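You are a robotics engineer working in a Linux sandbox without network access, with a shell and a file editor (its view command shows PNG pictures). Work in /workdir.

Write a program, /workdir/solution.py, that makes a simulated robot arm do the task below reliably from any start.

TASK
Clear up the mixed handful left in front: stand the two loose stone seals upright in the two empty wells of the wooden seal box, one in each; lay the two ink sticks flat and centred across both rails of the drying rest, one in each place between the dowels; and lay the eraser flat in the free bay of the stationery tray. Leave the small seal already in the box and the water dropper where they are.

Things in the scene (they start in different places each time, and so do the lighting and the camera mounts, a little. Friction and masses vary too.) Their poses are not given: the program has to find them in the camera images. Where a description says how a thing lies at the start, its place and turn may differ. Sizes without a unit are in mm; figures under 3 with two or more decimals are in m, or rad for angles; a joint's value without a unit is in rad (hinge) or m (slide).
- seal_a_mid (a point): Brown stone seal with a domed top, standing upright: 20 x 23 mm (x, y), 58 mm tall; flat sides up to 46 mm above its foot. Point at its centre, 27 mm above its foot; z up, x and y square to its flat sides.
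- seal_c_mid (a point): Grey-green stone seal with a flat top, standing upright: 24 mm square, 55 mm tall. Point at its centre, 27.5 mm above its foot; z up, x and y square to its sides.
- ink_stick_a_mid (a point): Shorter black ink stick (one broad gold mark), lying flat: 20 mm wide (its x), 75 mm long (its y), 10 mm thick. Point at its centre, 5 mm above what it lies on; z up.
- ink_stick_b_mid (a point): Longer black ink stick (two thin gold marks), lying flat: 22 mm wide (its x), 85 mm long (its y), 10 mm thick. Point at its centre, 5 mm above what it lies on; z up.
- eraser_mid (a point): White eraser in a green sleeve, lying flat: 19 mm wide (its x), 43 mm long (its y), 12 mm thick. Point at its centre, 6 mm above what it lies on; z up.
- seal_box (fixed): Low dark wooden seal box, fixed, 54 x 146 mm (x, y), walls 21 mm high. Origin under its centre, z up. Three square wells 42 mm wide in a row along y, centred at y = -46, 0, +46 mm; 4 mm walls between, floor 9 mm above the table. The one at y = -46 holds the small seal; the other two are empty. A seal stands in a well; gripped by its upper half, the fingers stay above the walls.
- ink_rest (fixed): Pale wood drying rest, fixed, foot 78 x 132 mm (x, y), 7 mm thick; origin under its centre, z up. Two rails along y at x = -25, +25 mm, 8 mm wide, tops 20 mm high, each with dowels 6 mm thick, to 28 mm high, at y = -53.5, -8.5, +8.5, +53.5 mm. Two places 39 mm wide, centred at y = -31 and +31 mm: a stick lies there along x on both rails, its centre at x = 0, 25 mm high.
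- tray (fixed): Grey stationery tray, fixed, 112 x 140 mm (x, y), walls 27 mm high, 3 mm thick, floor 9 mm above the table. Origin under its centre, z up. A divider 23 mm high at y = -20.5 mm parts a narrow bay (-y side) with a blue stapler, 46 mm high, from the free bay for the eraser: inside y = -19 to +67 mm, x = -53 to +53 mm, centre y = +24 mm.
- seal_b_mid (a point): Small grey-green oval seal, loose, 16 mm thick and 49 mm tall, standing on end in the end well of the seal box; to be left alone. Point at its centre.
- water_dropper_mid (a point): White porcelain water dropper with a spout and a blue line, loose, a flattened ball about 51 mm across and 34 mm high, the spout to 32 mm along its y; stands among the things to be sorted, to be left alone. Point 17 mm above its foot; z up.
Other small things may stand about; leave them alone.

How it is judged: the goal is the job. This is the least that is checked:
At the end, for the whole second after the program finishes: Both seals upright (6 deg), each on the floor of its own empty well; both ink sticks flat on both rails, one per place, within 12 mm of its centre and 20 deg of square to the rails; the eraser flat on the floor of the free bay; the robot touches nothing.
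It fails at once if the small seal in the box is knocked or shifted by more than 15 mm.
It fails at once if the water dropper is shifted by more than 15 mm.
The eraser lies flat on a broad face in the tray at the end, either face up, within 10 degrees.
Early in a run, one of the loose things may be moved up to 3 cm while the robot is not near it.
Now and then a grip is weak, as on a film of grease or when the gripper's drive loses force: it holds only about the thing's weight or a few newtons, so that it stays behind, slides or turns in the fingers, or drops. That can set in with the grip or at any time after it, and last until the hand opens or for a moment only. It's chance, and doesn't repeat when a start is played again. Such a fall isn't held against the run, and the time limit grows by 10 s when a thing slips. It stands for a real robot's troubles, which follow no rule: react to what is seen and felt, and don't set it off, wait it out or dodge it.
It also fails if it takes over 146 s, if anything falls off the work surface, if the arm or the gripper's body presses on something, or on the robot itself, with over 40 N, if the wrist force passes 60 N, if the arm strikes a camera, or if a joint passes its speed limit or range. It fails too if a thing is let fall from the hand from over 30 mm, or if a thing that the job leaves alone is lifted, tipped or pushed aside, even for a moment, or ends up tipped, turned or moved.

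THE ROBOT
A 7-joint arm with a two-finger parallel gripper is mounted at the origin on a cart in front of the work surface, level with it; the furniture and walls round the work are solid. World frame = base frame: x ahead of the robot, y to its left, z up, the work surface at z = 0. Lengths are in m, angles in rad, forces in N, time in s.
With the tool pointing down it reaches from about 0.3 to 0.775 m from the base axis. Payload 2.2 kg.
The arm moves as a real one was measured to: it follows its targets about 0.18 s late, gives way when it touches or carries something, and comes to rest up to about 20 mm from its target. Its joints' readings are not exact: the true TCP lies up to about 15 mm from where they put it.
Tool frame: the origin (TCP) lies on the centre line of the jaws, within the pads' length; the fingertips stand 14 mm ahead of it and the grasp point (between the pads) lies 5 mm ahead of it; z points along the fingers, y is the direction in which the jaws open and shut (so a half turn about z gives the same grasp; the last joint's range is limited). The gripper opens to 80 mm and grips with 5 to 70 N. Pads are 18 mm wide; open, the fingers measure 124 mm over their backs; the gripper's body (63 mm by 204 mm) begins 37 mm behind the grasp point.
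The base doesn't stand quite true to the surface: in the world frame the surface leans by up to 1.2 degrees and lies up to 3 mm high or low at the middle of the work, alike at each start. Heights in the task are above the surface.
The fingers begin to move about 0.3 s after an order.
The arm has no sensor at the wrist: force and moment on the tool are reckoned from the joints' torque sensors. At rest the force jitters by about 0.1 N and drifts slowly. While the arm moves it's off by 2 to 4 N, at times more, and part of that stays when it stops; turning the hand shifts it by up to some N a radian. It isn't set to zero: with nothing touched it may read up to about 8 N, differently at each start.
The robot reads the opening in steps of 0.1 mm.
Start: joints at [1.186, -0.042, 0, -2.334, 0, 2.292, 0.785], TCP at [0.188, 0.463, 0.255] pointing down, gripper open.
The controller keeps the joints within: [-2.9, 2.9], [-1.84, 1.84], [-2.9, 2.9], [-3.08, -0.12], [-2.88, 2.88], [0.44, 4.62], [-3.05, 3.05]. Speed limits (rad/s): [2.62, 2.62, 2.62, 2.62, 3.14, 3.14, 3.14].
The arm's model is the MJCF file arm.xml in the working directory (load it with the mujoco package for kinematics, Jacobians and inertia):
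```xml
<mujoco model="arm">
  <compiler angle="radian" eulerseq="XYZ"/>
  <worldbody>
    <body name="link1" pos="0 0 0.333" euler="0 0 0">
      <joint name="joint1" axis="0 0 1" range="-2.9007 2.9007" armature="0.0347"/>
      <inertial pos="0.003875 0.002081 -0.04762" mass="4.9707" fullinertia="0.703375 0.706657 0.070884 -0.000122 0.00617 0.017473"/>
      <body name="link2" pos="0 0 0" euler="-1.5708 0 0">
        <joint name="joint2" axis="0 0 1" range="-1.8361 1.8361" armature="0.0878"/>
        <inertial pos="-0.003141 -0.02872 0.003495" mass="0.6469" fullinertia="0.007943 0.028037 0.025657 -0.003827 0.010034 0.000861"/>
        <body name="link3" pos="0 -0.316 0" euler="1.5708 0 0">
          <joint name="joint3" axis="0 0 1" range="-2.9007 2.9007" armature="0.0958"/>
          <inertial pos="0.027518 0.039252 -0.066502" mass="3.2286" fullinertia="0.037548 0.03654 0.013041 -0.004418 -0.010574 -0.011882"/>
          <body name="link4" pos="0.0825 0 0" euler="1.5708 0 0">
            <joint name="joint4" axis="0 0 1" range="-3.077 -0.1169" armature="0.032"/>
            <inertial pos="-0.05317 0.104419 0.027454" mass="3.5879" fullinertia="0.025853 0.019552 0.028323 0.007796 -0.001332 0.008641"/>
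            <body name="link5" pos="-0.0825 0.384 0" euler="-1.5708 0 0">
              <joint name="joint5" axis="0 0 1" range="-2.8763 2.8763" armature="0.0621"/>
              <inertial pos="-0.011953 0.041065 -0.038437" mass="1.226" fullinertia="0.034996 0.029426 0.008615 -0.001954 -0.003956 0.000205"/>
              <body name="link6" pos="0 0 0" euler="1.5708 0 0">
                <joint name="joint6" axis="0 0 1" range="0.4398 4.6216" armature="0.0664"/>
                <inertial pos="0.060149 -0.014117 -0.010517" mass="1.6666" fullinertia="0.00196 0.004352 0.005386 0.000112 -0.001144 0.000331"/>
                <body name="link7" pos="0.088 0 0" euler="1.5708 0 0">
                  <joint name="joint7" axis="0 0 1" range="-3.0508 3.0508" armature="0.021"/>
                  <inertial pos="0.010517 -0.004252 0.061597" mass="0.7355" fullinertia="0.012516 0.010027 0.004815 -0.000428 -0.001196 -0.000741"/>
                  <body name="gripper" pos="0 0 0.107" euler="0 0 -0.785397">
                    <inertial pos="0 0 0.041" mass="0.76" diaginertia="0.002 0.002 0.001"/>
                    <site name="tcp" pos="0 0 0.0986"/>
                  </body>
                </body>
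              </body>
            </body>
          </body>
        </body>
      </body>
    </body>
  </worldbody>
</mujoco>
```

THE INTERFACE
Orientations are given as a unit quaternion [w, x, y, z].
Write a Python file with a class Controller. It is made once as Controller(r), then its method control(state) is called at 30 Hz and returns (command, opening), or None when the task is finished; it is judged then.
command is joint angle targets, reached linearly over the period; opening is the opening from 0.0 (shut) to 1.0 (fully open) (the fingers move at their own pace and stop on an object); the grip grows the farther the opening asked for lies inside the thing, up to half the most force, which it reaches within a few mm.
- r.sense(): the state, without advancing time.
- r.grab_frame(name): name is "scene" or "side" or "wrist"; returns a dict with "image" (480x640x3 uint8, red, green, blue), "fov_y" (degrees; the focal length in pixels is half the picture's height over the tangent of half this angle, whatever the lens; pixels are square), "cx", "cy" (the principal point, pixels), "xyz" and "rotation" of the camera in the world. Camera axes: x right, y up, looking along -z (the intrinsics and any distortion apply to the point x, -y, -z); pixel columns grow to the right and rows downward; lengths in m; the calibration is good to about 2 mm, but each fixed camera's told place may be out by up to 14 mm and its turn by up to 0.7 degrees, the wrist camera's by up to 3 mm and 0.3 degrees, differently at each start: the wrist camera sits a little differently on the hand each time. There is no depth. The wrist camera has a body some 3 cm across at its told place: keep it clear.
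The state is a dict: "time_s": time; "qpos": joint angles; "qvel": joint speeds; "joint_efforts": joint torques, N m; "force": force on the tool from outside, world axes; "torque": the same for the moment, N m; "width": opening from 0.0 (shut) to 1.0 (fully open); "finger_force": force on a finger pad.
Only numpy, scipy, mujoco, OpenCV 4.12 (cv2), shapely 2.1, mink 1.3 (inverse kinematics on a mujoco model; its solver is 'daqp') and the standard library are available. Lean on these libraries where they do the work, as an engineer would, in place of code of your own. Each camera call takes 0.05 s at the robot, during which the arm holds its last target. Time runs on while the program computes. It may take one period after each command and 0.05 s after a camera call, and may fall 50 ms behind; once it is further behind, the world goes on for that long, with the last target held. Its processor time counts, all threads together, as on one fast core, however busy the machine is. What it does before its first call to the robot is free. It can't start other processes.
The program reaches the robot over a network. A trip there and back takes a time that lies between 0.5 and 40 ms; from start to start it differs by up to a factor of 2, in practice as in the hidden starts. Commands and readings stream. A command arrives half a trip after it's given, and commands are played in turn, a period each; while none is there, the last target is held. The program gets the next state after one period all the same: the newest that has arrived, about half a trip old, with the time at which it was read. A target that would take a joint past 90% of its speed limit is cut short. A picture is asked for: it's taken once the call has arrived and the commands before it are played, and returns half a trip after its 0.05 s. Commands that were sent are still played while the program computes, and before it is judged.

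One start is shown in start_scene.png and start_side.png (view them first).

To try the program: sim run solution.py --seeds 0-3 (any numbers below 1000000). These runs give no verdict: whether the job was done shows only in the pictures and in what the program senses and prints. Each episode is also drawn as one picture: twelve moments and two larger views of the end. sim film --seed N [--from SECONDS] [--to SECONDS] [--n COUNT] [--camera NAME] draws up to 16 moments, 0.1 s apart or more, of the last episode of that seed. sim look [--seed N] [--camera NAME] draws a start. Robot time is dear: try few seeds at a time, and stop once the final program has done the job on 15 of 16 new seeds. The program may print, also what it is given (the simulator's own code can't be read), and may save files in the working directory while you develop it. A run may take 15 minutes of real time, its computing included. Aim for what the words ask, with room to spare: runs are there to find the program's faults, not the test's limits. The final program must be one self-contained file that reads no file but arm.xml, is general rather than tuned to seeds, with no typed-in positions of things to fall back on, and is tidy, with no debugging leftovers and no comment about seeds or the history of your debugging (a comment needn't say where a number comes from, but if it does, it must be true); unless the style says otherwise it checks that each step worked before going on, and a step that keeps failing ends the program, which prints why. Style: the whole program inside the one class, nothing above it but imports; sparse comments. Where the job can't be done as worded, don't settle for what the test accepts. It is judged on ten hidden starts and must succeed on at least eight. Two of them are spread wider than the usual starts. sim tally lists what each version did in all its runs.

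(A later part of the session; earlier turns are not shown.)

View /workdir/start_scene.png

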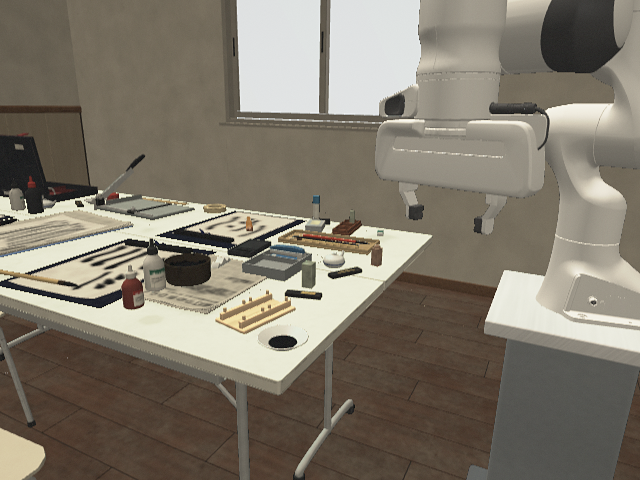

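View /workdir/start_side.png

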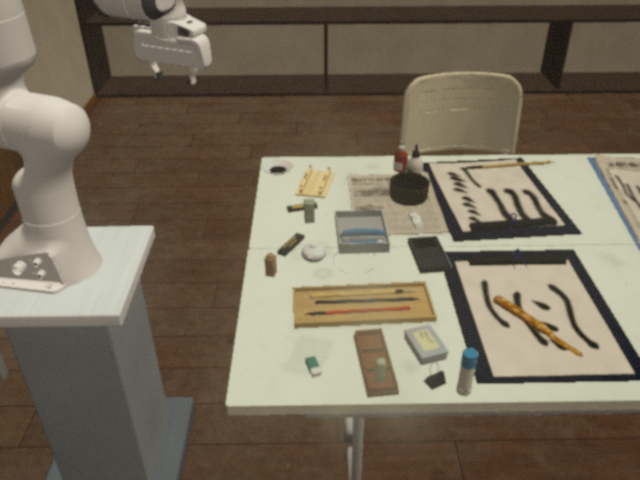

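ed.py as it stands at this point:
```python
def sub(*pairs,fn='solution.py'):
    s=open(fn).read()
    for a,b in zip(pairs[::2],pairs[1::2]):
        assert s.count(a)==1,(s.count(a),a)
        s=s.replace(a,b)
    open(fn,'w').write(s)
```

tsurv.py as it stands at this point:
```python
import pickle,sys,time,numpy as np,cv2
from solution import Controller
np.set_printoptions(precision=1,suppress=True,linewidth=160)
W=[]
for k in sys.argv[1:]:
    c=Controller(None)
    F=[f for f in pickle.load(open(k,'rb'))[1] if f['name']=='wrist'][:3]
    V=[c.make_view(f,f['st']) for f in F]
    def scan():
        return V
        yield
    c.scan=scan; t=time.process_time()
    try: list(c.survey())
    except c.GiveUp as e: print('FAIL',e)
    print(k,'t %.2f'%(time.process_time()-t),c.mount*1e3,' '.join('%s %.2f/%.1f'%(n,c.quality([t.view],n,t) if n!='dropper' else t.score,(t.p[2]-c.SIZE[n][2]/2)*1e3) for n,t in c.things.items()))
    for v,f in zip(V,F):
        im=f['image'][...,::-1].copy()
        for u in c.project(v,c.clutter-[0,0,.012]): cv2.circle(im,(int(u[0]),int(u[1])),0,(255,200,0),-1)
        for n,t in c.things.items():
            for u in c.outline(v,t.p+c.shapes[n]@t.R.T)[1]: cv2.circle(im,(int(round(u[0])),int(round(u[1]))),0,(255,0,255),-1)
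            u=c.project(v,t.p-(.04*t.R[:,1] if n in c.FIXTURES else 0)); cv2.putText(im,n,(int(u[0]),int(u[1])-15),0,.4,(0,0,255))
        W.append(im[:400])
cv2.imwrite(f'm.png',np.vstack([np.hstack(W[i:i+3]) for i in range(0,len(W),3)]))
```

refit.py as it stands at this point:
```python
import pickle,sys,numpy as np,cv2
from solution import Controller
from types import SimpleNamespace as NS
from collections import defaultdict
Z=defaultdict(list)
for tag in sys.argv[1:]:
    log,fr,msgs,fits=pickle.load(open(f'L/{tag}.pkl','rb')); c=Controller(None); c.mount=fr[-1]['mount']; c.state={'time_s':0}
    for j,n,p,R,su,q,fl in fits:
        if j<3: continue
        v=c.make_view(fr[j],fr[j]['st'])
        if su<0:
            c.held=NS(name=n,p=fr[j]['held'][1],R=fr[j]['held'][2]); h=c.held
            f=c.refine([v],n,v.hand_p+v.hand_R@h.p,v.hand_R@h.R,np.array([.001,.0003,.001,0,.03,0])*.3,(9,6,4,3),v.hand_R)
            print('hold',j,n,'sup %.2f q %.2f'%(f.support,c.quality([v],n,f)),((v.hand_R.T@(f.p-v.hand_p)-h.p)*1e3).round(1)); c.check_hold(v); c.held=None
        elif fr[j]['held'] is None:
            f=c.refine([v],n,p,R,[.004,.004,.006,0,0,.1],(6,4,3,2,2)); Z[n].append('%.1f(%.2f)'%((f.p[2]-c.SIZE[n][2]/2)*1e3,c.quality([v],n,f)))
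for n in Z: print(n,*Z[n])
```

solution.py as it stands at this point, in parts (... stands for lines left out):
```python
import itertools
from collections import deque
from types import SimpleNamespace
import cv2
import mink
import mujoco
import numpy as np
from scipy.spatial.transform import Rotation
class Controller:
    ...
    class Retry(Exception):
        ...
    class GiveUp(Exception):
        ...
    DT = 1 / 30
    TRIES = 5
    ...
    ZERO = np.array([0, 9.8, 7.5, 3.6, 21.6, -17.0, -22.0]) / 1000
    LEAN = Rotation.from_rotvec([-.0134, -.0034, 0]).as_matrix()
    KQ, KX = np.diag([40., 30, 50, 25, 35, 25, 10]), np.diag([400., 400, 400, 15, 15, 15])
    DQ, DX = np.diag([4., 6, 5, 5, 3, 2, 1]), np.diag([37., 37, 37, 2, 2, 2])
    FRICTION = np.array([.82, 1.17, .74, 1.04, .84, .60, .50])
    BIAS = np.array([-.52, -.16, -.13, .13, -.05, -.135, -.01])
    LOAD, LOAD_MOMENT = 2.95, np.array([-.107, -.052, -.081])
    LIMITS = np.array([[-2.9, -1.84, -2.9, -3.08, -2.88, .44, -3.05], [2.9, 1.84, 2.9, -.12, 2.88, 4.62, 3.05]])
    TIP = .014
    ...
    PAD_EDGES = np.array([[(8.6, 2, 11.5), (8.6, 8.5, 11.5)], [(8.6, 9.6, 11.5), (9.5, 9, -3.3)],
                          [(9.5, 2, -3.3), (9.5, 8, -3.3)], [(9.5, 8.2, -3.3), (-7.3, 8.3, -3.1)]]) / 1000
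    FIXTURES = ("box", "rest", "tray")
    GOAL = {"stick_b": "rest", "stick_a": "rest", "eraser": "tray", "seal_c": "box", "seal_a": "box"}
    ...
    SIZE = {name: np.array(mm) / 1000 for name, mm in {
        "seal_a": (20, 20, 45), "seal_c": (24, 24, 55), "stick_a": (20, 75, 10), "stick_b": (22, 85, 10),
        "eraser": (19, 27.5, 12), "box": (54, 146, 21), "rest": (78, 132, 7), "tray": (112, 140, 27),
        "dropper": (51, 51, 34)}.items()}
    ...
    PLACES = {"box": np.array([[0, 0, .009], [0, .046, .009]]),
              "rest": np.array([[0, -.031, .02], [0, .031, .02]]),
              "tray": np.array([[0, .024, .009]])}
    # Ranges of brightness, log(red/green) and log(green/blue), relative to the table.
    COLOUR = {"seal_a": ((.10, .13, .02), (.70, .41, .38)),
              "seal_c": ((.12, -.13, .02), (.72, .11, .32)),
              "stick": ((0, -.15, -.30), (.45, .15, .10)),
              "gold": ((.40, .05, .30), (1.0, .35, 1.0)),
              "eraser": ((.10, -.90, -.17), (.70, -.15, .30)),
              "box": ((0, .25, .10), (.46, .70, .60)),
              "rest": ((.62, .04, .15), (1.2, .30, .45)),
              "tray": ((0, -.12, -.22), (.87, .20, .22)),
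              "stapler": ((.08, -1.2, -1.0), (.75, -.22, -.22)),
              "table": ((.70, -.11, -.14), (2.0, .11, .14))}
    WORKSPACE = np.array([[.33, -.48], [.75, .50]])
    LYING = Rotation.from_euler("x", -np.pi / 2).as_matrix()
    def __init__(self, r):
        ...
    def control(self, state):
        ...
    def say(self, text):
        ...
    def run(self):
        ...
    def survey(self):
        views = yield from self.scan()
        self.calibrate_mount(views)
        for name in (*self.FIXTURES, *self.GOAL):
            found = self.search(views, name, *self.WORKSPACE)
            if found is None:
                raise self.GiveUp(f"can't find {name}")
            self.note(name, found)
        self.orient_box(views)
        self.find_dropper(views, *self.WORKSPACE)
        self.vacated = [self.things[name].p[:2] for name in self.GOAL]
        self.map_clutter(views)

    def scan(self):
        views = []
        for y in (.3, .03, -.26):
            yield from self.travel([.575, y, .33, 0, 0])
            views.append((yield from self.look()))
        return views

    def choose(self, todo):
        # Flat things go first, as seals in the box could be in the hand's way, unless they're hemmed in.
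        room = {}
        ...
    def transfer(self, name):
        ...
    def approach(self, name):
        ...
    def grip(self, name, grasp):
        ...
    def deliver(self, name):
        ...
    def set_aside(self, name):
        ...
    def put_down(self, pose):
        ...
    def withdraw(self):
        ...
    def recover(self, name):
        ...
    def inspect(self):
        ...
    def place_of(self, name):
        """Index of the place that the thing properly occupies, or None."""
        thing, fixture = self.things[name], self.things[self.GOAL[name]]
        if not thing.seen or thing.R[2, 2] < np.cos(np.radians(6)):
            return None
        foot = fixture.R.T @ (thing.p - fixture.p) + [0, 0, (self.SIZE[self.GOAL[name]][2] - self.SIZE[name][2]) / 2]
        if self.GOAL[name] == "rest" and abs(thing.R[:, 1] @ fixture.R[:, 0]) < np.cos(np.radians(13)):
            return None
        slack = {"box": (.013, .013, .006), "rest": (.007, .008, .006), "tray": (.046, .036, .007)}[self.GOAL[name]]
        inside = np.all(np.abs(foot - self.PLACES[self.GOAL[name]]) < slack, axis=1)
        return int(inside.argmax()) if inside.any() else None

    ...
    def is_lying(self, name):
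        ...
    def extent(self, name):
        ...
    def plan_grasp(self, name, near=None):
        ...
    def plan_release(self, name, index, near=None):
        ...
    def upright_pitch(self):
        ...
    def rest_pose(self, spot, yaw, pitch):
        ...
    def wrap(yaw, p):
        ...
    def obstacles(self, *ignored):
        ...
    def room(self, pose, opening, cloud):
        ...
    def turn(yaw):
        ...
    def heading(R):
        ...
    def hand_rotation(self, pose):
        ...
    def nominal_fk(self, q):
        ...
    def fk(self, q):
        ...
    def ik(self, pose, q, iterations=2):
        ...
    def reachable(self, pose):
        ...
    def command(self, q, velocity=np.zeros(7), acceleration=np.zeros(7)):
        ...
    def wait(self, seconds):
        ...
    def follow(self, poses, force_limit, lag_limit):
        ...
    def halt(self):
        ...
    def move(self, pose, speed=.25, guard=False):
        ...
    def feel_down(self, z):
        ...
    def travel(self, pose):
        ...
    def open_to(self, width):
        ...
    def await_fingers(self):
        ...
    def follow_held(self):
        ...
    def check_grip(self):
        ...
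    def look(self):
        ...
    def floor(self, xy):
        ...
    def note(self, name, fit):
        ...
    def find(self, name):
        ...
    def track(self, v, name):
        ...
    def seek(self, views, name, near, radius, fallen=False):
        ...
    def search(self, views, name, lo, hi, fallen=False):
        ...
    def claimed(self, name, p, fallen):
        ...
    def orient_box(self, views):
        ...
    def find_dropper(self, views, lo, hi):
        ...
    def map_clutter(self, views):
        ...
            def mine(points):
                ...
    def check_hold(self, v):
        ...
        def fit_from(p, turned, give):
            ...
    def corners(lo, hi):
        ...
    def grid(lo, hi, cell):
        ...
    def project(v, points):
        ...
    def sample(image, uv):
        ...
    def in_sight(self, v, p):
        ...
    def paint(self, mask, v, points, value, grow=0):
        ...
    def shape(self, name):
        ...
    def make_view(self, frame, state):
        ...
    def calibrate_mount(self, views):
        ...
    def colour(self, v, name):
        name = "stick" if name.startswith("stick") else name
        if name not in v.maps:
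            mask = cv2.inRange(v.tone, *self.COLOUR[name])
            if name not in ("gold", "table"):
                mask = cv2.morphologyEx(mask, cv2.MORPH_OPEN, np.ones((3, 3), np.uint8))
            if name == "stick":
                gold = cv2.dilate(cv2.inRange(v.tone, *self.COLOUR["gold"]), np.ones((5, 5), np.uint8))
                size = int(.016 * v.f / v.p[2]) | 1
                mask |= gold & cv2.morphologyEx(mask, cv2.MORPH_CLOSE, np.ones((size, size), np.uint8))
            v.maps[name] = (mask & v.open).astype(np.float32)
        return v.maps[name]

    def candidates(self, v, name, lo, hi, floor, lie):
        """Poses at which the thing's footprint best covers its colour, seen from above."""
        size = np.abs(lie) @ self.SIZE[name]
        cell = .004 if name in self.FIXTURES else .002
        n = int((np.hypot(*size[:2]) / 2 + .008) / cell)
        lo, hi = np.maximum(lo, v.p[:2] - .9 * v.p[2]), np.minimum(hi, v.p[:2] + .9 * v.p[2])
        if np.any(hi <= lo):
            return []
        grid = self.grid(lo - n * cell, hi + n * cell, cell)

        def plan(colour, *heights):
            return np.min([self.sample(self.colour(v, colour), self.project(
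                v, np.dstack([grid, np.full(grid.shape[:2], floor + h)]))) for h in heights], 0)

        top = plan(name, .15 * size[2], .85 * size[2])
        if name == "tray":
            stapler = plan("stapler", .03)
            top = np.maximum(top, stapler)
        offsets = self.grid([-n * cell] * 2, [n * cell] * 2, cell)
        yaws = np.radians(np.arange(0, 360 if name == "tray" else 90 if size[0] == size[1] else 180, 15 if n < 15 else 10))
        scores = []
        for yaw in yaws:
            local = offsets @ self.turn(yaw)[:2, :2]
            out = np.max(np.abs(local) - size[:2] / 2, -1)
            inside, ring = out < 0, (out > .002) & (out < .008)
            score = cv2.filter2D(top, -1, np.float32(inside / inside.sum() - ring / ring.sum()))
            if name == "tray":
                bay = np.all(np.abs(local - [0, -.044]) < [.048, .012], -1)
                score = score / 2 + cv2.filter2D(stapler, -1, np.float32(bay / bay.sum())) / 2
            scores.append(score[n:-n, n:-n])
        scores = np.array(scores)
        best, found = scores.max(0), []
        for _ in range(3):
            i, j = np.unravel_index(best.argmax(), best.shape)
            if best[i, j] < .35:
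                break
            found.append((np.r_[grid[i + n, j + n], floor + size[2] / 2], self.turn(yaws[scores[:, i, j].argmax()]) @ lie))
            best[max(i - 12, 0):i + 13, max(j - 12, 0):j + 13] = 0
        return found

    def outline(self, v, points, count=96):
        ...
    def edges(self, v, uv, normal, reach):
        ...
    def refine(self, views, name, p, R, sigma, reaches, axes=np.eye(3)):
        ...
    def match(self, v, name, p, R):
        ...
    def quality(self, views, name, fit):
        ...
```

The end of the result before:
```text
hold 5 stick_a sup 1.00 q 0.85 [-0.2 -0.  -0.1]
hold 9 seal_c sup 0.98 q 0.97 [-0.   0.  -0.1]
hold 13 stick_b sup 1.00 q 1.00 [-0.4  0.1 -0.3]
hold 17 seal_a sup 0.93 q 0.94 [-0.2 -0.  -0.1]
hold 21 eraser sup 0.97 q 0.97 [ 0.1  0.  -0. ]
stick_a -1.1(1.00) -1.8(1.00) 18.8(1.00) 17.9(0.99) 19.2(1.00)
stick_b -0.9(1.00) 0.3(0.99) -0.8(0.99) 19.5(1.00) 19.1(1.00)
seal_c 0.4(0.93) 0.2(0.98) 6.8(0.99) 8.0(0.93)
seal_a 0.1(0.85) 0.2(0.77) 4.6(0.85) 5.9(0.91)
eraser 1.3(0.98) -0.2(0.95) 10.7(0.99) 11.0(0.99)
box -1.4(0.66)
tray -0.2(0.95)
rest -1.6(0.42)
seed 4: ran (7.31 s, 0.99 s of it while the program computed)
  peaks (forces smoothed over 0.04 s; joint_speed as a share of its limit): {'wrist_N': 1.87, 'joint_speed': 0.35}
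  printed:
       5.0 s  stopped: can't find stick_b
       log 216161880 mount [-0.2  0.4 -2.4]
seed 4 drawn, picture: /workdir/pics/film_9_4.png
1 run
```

```bash
cd /workdir; python - <<'E'
import pickle,numpy as np,cv2
from solution import Controller
log,fr,msgs,fits=pickle.load(open('L/216161880.pkl','rb')); c=Controller(None); c.mount=fr[-1]['mount']; W=[]
for f in fr:
    v=c.make_view(f,f['st'])
    W.append(np.vstack([f['image'][...,::-1],np.dstack([c.colour(v,'stick'),c.colour(v,'gold'),c.colour(v,'eraser')]).astype(np.uint8)*255]))
    for n in ('stick_a','stick_b'):
      for p,R in c.candidates(v,n,*c.WORKSPACE,0,np.eye(3)):
        fit=c.refine([v],n,p,R,[.01,.01,.002,0,0,.3],(9,7,5,3,2)); print(n,p.round(3),fit.support,c.match(v,n,fit.p,fit.R),c.quality([v],n,fit),v.tone[tuple(c.project(v,p+R@[0,.033,.005]).astype(int)[::-1])])
cv2.imwrite('m.png',np.hstack(W))
E
```

View /workdir/m.png

```text
stick_a [0.36  0.254 0.005] 0.3229166666666667 0.5852213541666667 0.13228441026475693 [ 0.35449412 -0.01995384 -0.03293602]
stick_a [0.374 0.226 0.005] 0.4895833333333333 0.3147928873697918 0.10788214577568904 [ 0.38757256 -0.05605254 -0.02343129]
stick_a [0.736 0.276 0.005] 0.3559322033898305 0.3787706278138241 0.09437166489598667 [0.12122369 0.12423983 0.16440088]
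stick_b [0.372 0.22  0.005] 0.4791666666666667 0.3198404947916667 0.10727983262803821 [ 0.39025787 -0.05610921 -0.06349931]
stick_b [0.374 0.142 0.005] 0.4431818181818182 0.28195029072377875 0.08746866973589955 [0.35036507 0.02135708 0.03162648]
stick_b [0.342 0.252 0.005] 0.3020833333333333 0.4939107259114583 0.10444153891669378 [0.29560706 0.14312181 0.19584636]
stick_a [ 0.612 -0.232  0.005] 0.5 0.47569580078125 0.1664935302734375 [0.24716716 0.06845731 0.03676654]
stick_a [ 0.578 -0.228  0.005] 0.3958333333333333 0.4613321940104167 0.12782746209038628 [0.25737858 0.07381421 0.02028073]
stick_a [ 0.374 -0.006  0.005] 0.3958333333333333 0.36022135416666673 0.09981133355034724 [0.3404075  0.02434932 0.03045973]
stick_b [0.372 0.    0.005] 0.4895833333333333 0.36178385416666664 0.12398634168836803 [0.3387889  0.0194911  0.03624381]
stick_b [0.372 0.054 0.005] 0.4791666666666667 0.34521484375 0.11579081217447917 [ 0.38767076 -0.04727494 -0.07937946]
stick_b [ 0.608 -0.234  0.005] 0.5104166666666666 0.4758951822916667 0.1700333828396267 [0.25682953 0.08123927 0.0199079 ]
stick_a [ 0.532 -0.041  0.005] 1.0 0.6381591796875 0.6381591796875 [ 0.21379209  0.01950489 -0.01864433]
stick_a [ 0.346 -0.144  0.005] 0.1864406779661017 0.20868644067796616 0.02723534903763287 [0.3292051  0.03190421 0.04884995]
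stick_a [ 0.374 -0.17   0.005] 0.5 0.2962239583333333 0.10367838541666666 [0.36152306 0.02109659 0.04387276]
stick_b [ 0.372 -0.176  0.005] 0.5465116279069767 0.3585071382068453 0.13714982380238616 [0.3622066  0.02008306 0.04215419]
stick_b [ 0.34  -0.146  0.005] 0.1746031746031746 0.20433328919491522 0.024974068679378524 [0.33039185 0.03508958 0.04489724]
stick_b [ 0.536 -0.037  0.005] 0.6458333333333334 0.38566691080729165 0.07472296396891276 [ 0.21380007  0.01471676 -0.02594618]
```

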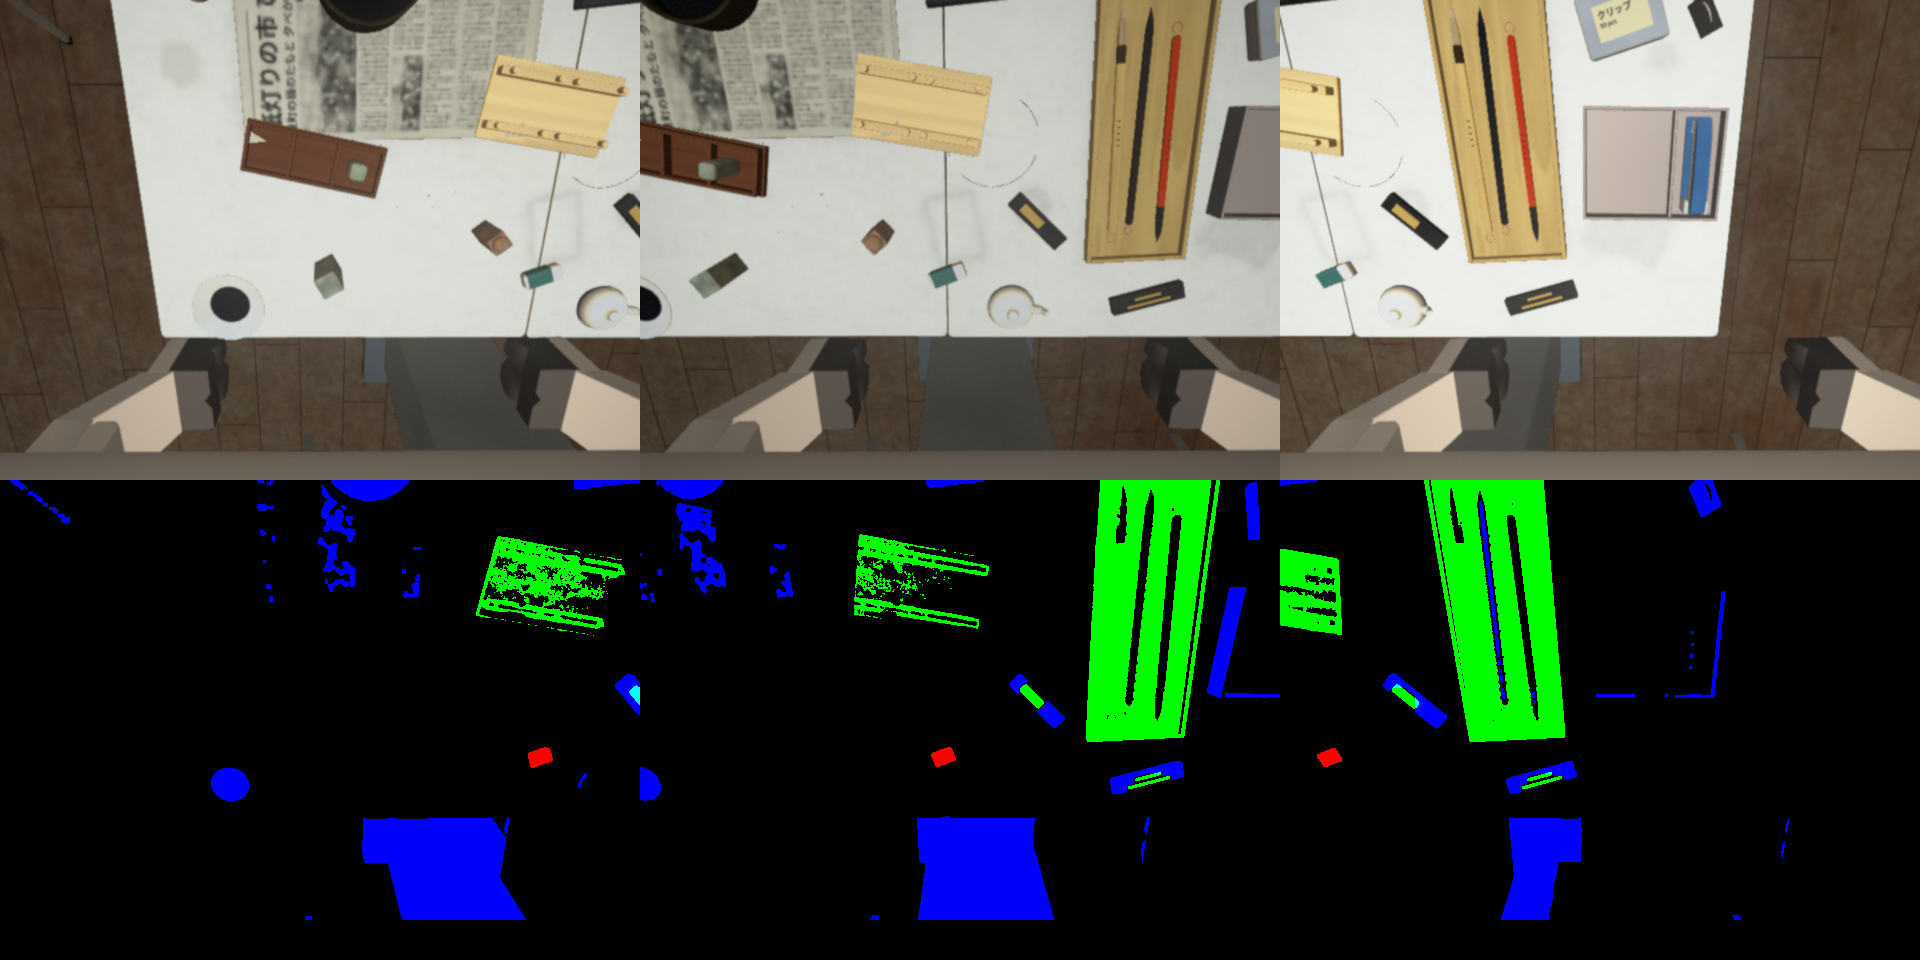

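```bash
cd /workdir; python - <<'E'
from ed import sub
sub('''                gold = cv2.dilate(cv2.inRange(v.tone, *self.COLOUR["gold"]), np.ones((5, 5), np.uint8))
                size = int(.016 * v.f / v.p[2]) | 1
                mask |= gold & cv2.morphologyEx(mask, cv2.MORPH_CLOSE, np.ones((size, size), np.uint8))
''','''                size = int(.024 * v.f / v.p[2]) | 1
                mask |= cv2.inRange(v.tone, *self.COLOUR["marks"]) & cv2.dilate(mask, np.ones((size, size), np.uint8))
''',
'''              "eraser": ((''','''              "marks": ((0, -.10, -.10), (.74, .30, 1.0)),
              "eraser": ((''',
'for _ in range(3):\n            i, j','for _ in range(4):\n            i, j',
'''            found = self.search(views, name, *self.WORKSPACE)
            if found is None:
                raise self.GiveUp(f"can't find {name}")
            self.note(name, found)
''','''            found = self.search(views, name, *self.WORKSPACE)
            if found is None:
                found = self.search((yield from self.scan(close=True)), name, *self.WORKSPACE)
            if found is None:
                raise self.GiveUp(f"can't find {name}")
            self.note(name, found)
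''',
'''    def scan(self):
        views = []
        for y in (.3, .03, -.26):
            yield from self.travel([.575, y, .33, 0, 0])
''','''    def scan(self, close=False):
        views = []
        for stop in [(.54, y, .25) for y in (-.3, -.1, .1, .3)] if close else [(.575, y, .33) for y in (.3, .03, -.26)]:
            yield from self.travel([*stop, 0, 0])
''',
'''        slack = {"box": (.013, .013, .006), "rest": (.007, .008, .006), "tray": (.046, .036, .007)}[self.GOAL[name]]
        inside = np.all(np.abs(foot - self.PLACES[self.GOAL[name]]) < slack, axis=1)
''','''        slack = {"box": (.013, .013, .008), "rest": (.007, .008, .006), "tray": (.046, .036, .007)}[self.GOAL[name]]
        inside = np.all(np.abs(foot - self.PLACES[self.GOAL[name]]) < slack, axis=1)
''')
E
sed -i 's/def scan():/def scan(close=False):/' tsurv.py
python tsurv.py d/s[2-6].pkl L/216161880.pkl L/216033801.pkl;  python refit.py 216033801; cat solution.py devwrap.py exp1.py > dev.py; sim run dev.py --seeds 4
```

```text
d/s2.pkl t 4.29 [0.2 0.4 1. ] box 0.95/0.9 rest 0.95/0.7 tray 0.83/0.8 stick_b 1.00/1.4 stick_a 1.00/0.0 eraser 0.86/2.0 seal_c 0.94/1.8 seal_a 0.79/-0.1 dropper 0.82/-1.0
d/s3.pkl t 5.57 [-1.6  0.  -1.4] box 0.95/-0.1 rest 0.88/0.1 tray 0.44/-1.2 stick_b 1.00/0.6 stick_a 0.81/-0.9 eraser 0.98/0.6 seal_c 0.99/2.2 seal_a 0.91/-0.5 dropper 0.89/-1.0
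d/s4.pkl t 4.51 [ 0.4 -0.2  2. ] box 0.94/-0.3 rest 0.92/1.4 tray 0.61/0.1 stick_b 0.99/1.3 stick_a 1.00/0.4 eraser 0.95/2.2 seal_c 0.97/2.1 seal_a 0.85/1.6 dropper 0.92/-1.0
d/s5.pkl t 5.18 [-0.2  0.6 -2.4] box 0.91/0.9 rest 0.93/1.3 tray 0.86/0.5 stick_b 1.00/0.8 stick_a 1.00/0.8 eraser 0.71/1.7 seal_c 0.97/1.8 seal_a 0.80/0.6 dropper 0.85/-1.0
d/s6.pkl t 4.52 [0.4 1.6 0.6] box 0.96/0.2 rest 0.95/0.5 tray 0.47/-0.1 stick_b 1.00/0.7 stick_a 1.00/0.4 eraser 0.90/1.2 seal_c 0.95/-0.1 seal_a 0.97/1.3 dropper 0.86/-1.0
L/216161880.pkl t 4.66 [-0.2  0.4 -2.4] box 0.94/1.1 rest 1.00/2.6 tray 0.33/2.5 stick_b 1.00/1.8 stick_a 1.00/2.2 eraser 0.84/1.9 seal_c 0.97/2.2 seal_a 0.74/2.2 dropper 0.84/-1.0
L/216033801.pkl t 4.45 [0.  0.6 1.2] box 0.96/1.3 rest 0.95/1.4 tray 0.82/0.8 stick_b 1.00/1.6 stick_a 1.00/0.6 eraser 0.82/2.2 seal_c 0.96/2.3 seal_a 0.79/2.1 dropper 0.76/-1.0
hold 5 stick_a sup 1.00 q 0.64 [-0.2 -0.  -0.1]
hold 9 seal_c sup 0.98 q 0.97 [-0.   0.  -0.1]
hold 13 stick_b sup 1.00 q 0.90 [-0.4  0.1 -0.3]
hold 17 seal_a sup 0.93 q 0.94 [-0.2 -0.  -0.1]
hold 21 eraser sup 0.97 q 0.97 [ 0.1  0.  -0. ]
stick_a -1.1(1.00) -1.8(1.00) 18.8(0.79) 17.9(0.77) 19.2(0.83)
stick_b -0.9(0.99) 0.3(0.98) -0.8(0.99) 19.5(0.90) 19.1(0.89)
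seal_c 0.4(0.93) 0.2(0.98) 6.8(0.99) 8.0(0.93)
seal_a 0.1(0.85) 0.2(0.77) 4.6(0.85) 5.9(0.91)
eraser 1.3(0.98) -0.2(0.95) 10.7(0.99) 11.0(0.99)
box -1.4(0.66)
tray -0.2(0.95)
rest -1.6(0.42)
seed 4: ran (120.61 s, 5.28 s of it while the program computed)
  peaks (forces smoothed over 0.04 s; joint_speed as a share of its limit): {'wrist_N': 8.9, 'joint_speed': 0.71}
  printed:
      10.4 s  [ 0.46 -0.29] floor 2.3
      11.3 s     touch True at -0.4 mm
      11.6 s  -0.00025491780655384835
      14.6 s  [ 0.6  -0.03] floor 2.1
      15.4 s     touch True at 0.1 mm
      15.7 s  0.00019124963646788284
      19.0 s  [0.42 0.2 ] floor 1.5
      19.9 s     touch True at 0.0 mm
      20.2 s  6.160208145954832e-05
      23.5 s     grip stick_a room 10.0 open 40 pose [ 0.531 -0.04   0.015  0.811  0.   ]
      25.1 s  stick_a: it slipped out of the fingers
      27.9 s     grip stick_a room 10.0 open 40 pose [ 0.531 -0.04   0.015  0.814  0.   ]
      31.3 s     hold stick_a dp [0. 0. 0.] pitch -0.0 w 19.5 f 35.0
      32.5 s     touch True at 1.0 mm
      35.0 s  stick_a is in the rest
      37.2 s     grip seal_c room 10.0 open 44 pose [0.478 0.308 0.044 0.525 0.   ]
      41.3 s  seal_c: toppled on purpose
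      49.7 s     grip seal_c room 10.0 open 44 pose [ 0.48   0.31   0.021  0.529 -0.55 ]
      56.7 s  seal_c has shifted in the fingers
      56.7 s     hold seal_c dp [-0.2 -0.  -0.3] pitch 51.8 w 23.6 f 35.0
      58.0 s     touch True at 0.6 mm
      61.6 s  seal_c is not yet in the box
      62.9 s     grip seal_c room 10.0 open 44 pose [0.48  0.284 0.044 1.574 0.   ]
      67.0 s     hold seal_c dp [0. 0. 0.] pitch -0.0 w 23.6 f 35.0
      68.2 s     touch True at 1.3 mm
      70.7 s  seal_c is in the box
      72.8 s     grip seal_a room 10.0 open 40 pose [0.511 0.149 0.042 0.697 0.   ]
      77.0 s  seal_a: toppled on purpose
      82.5 s     grip eraser room 10.0 open 39 pose [ 0.468  0.063  0.017 -1.192  0.   ]
      86.9 s     hold eraser dp [0. 0. 0.] pitch -0.0 w 17.3 f 35.0
      88.1 s     touch True at 1.5 mm
      90.7 s  eraser is in the tray
      93.5 s     grip seal_a room 10.0 open 40 pose [0.497 0.147 0.043 0.595 0.   ]
      97.9 s  seal_a has shifted in the fingers
      97.9 s     hold seal_a dp [0.1 0.  0.3] pitch -1.6 w 19.7 f 31.9
      99.2 s     touch True at 1.1 mm
     101.6 s  seal_a is in the box
     105.7 s     grip stick_b room 7.6 open 42 pose [ 0.439 -0.176  0.016 -1.278  0.   ]
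     109.2 s     hold stick_b dp [0. 0. 0.] pitch -0.0 w 21.5 f 35.0
     110.5 s     touch True at 1.3 mm
     113.1 s  stick_b is in the rest
     119.1 s  done: everything seen in its place
       final stick_b [-0.2 29.9 22.8] 0.1
       final stick_a [ -0.2 -31.2  22.9] 0.0
       final eraser [-0.  24.2  4.1] 0.3
       final seal_c [ 0.7 -0.2 27.8] 0.3
       final seal_a [ 0.2 45.9 22.2] 0.0
       log 216408973 mount [-0.2  0.4 -2.4]
seed 4 drawn, picture: /workdir/pics/film_10_4.png
1 run
```

```bash
cd /workdir; python show.py 216408973 9 21
```

View /workdir/m.png

View /workdir/m1.png

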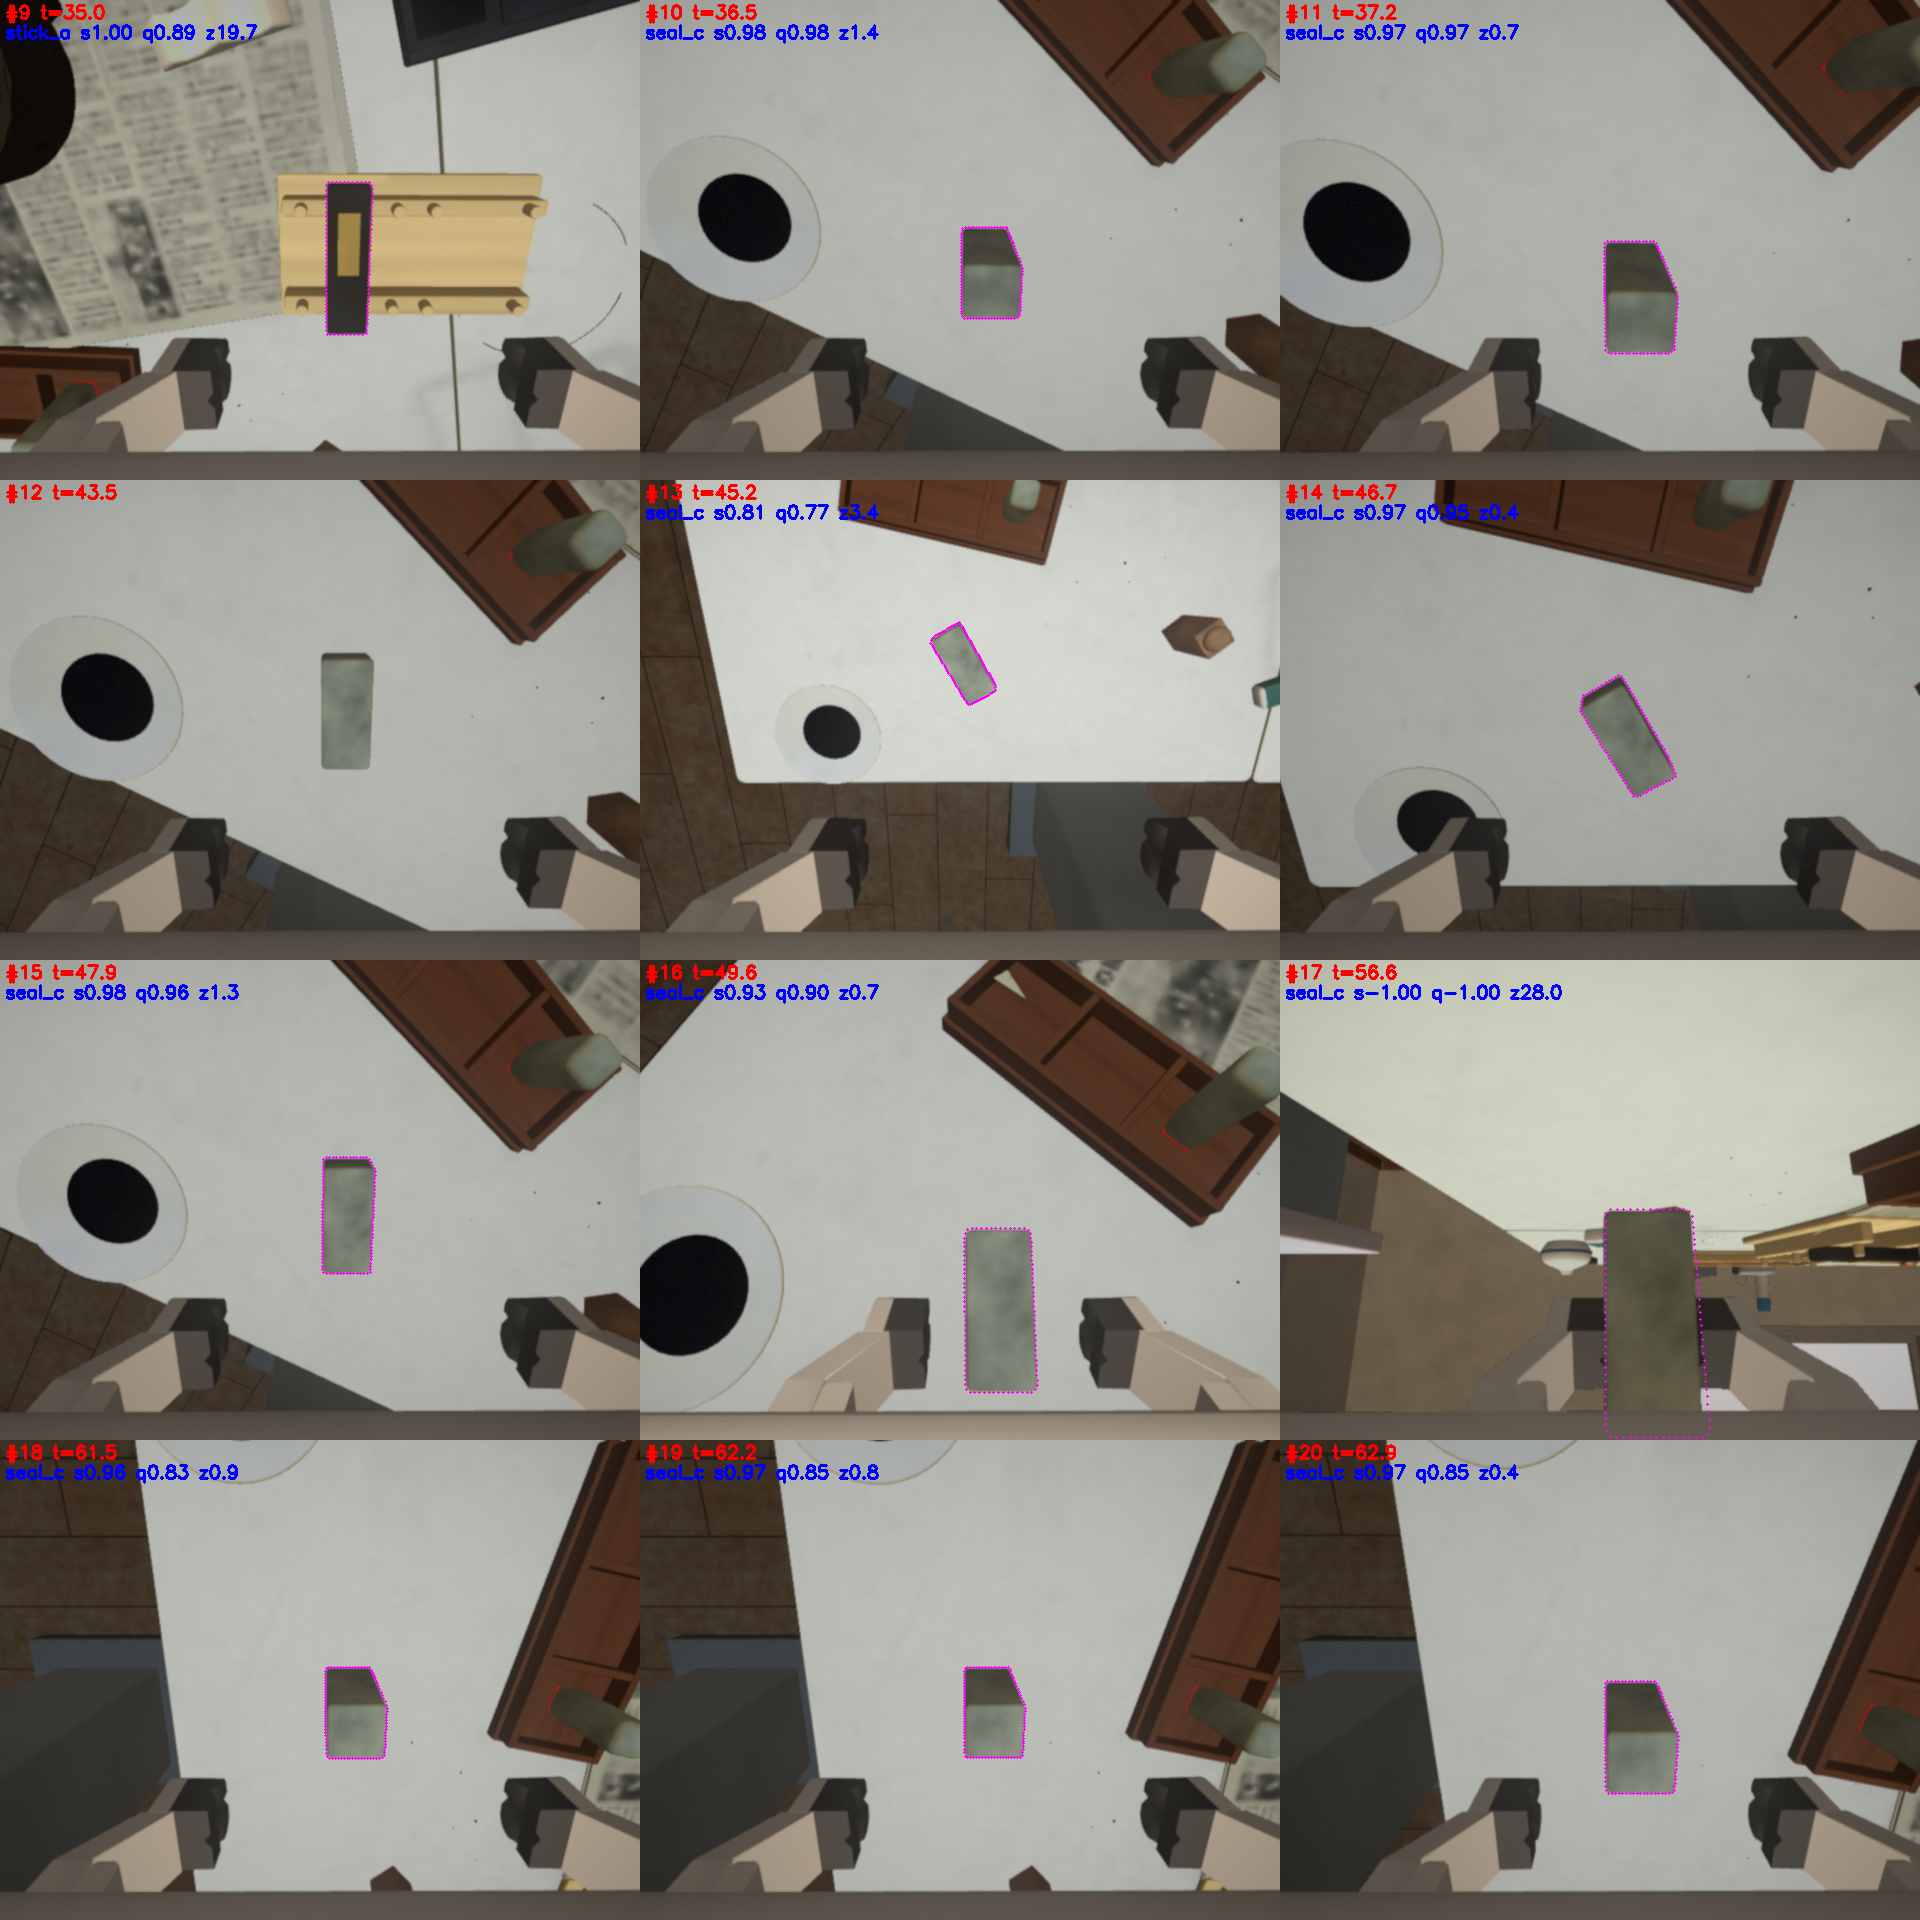

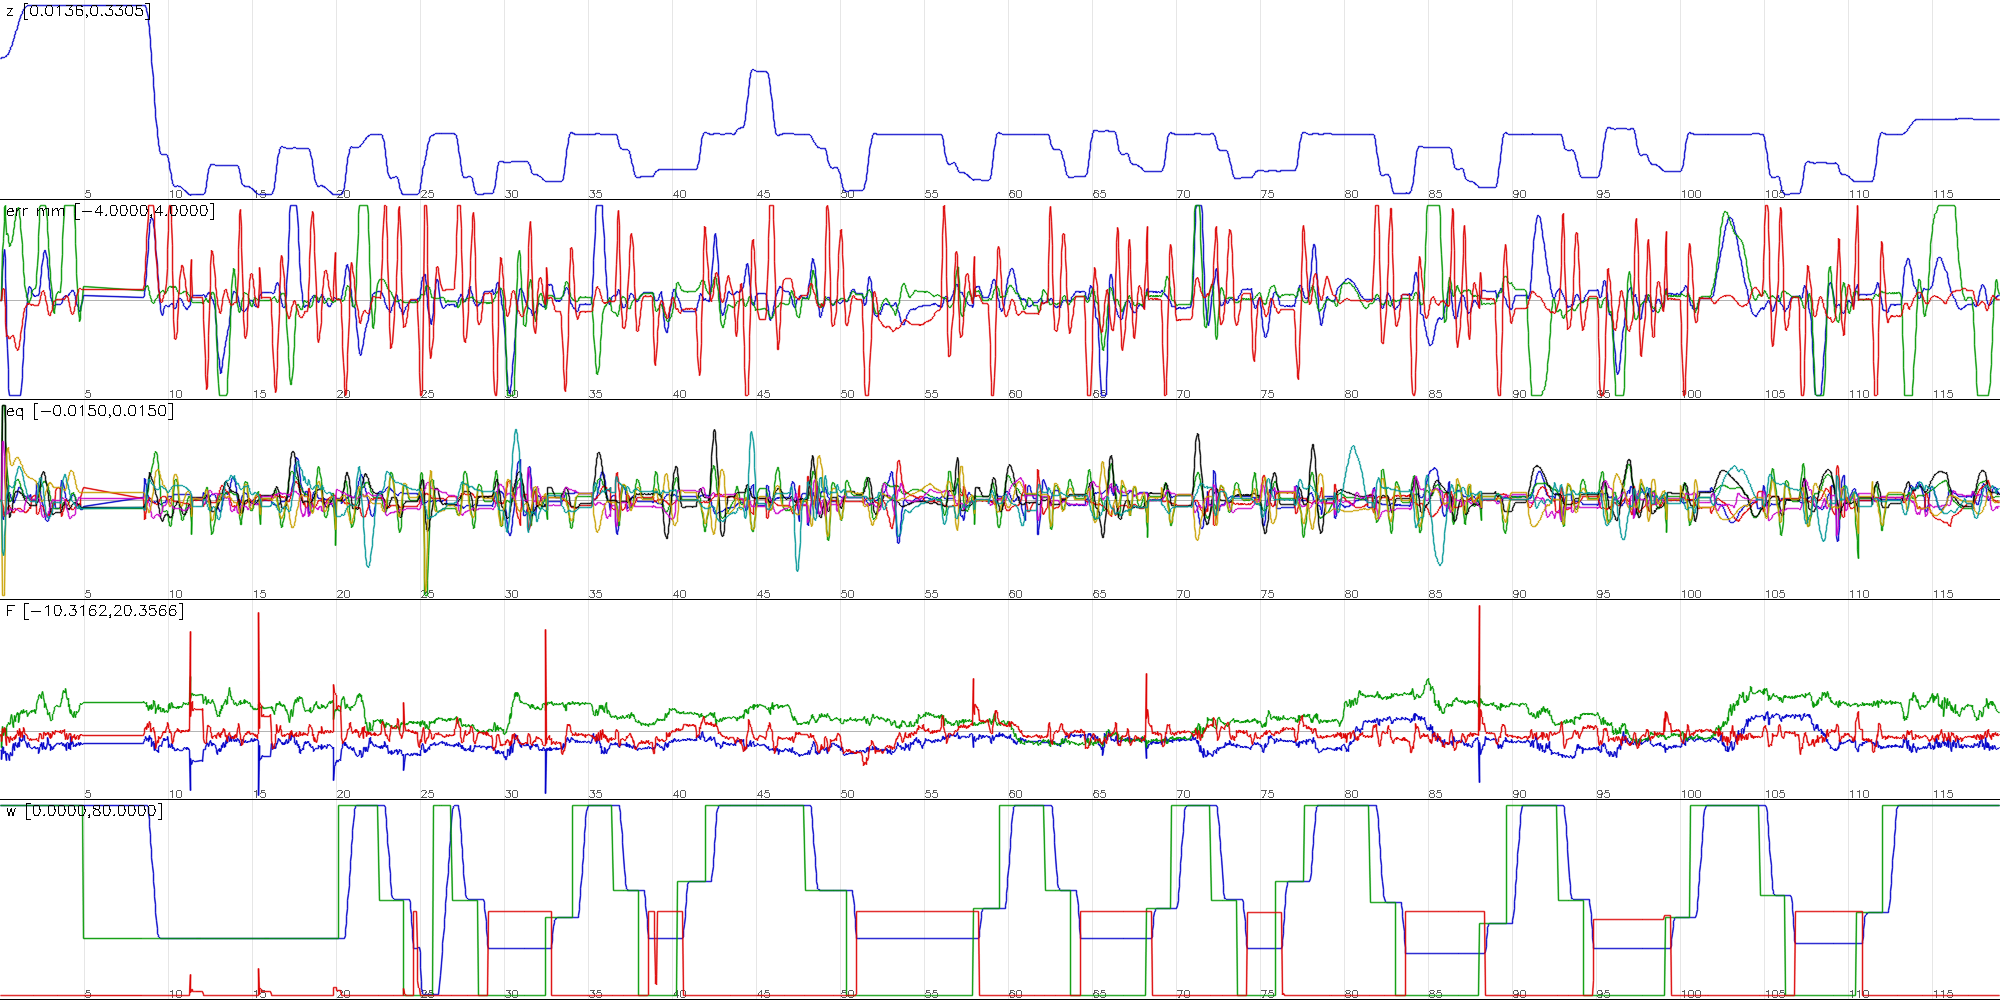

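```bash
cd /workdir; cat > faces.py <<'E'
import pickle,sys,numpy as np,cv2
from solution import Controller
c=Controller(None); rows=[]
for tag,ids in [a.split(':') for a in sys.argv[1:]]:
  log,fr,msgs,fits=pickle.load(open(f'L/{tag}.pkl','rb')); c.mount=fr[-1]['mount']
  for i in map(int,ids.split(',')):
    f=fr[i]; v=c.make_view(f,f['st']); a=[a for a in fits if a[0]==i and a[1]=='seal_c'][0]; p,R=a[2:4]
    u=c.project(v,p).astype(int); im=cv2.getRectSubPix(f['image'],(200,200),tuple(map(float,u)))[...,::-1]
    im=cv2.resize(im,(500,500),interpolation=cv2.INTER_CUBIC); rows.append(np.clip((im.astype(float)-25)*1.7,0,255).astype(np.uint8))
rows+=[rows[0]*0]*(-len(rows)%4)
cv2.imwrite('m.png',np.vstack([np.hstack(rows[i:i+4]) for i in range(0,len(rows),4)]))
E
python faces.py 216408973:11,15,16,17,20,21 216033801:8,9
```

View /workdir/m.png

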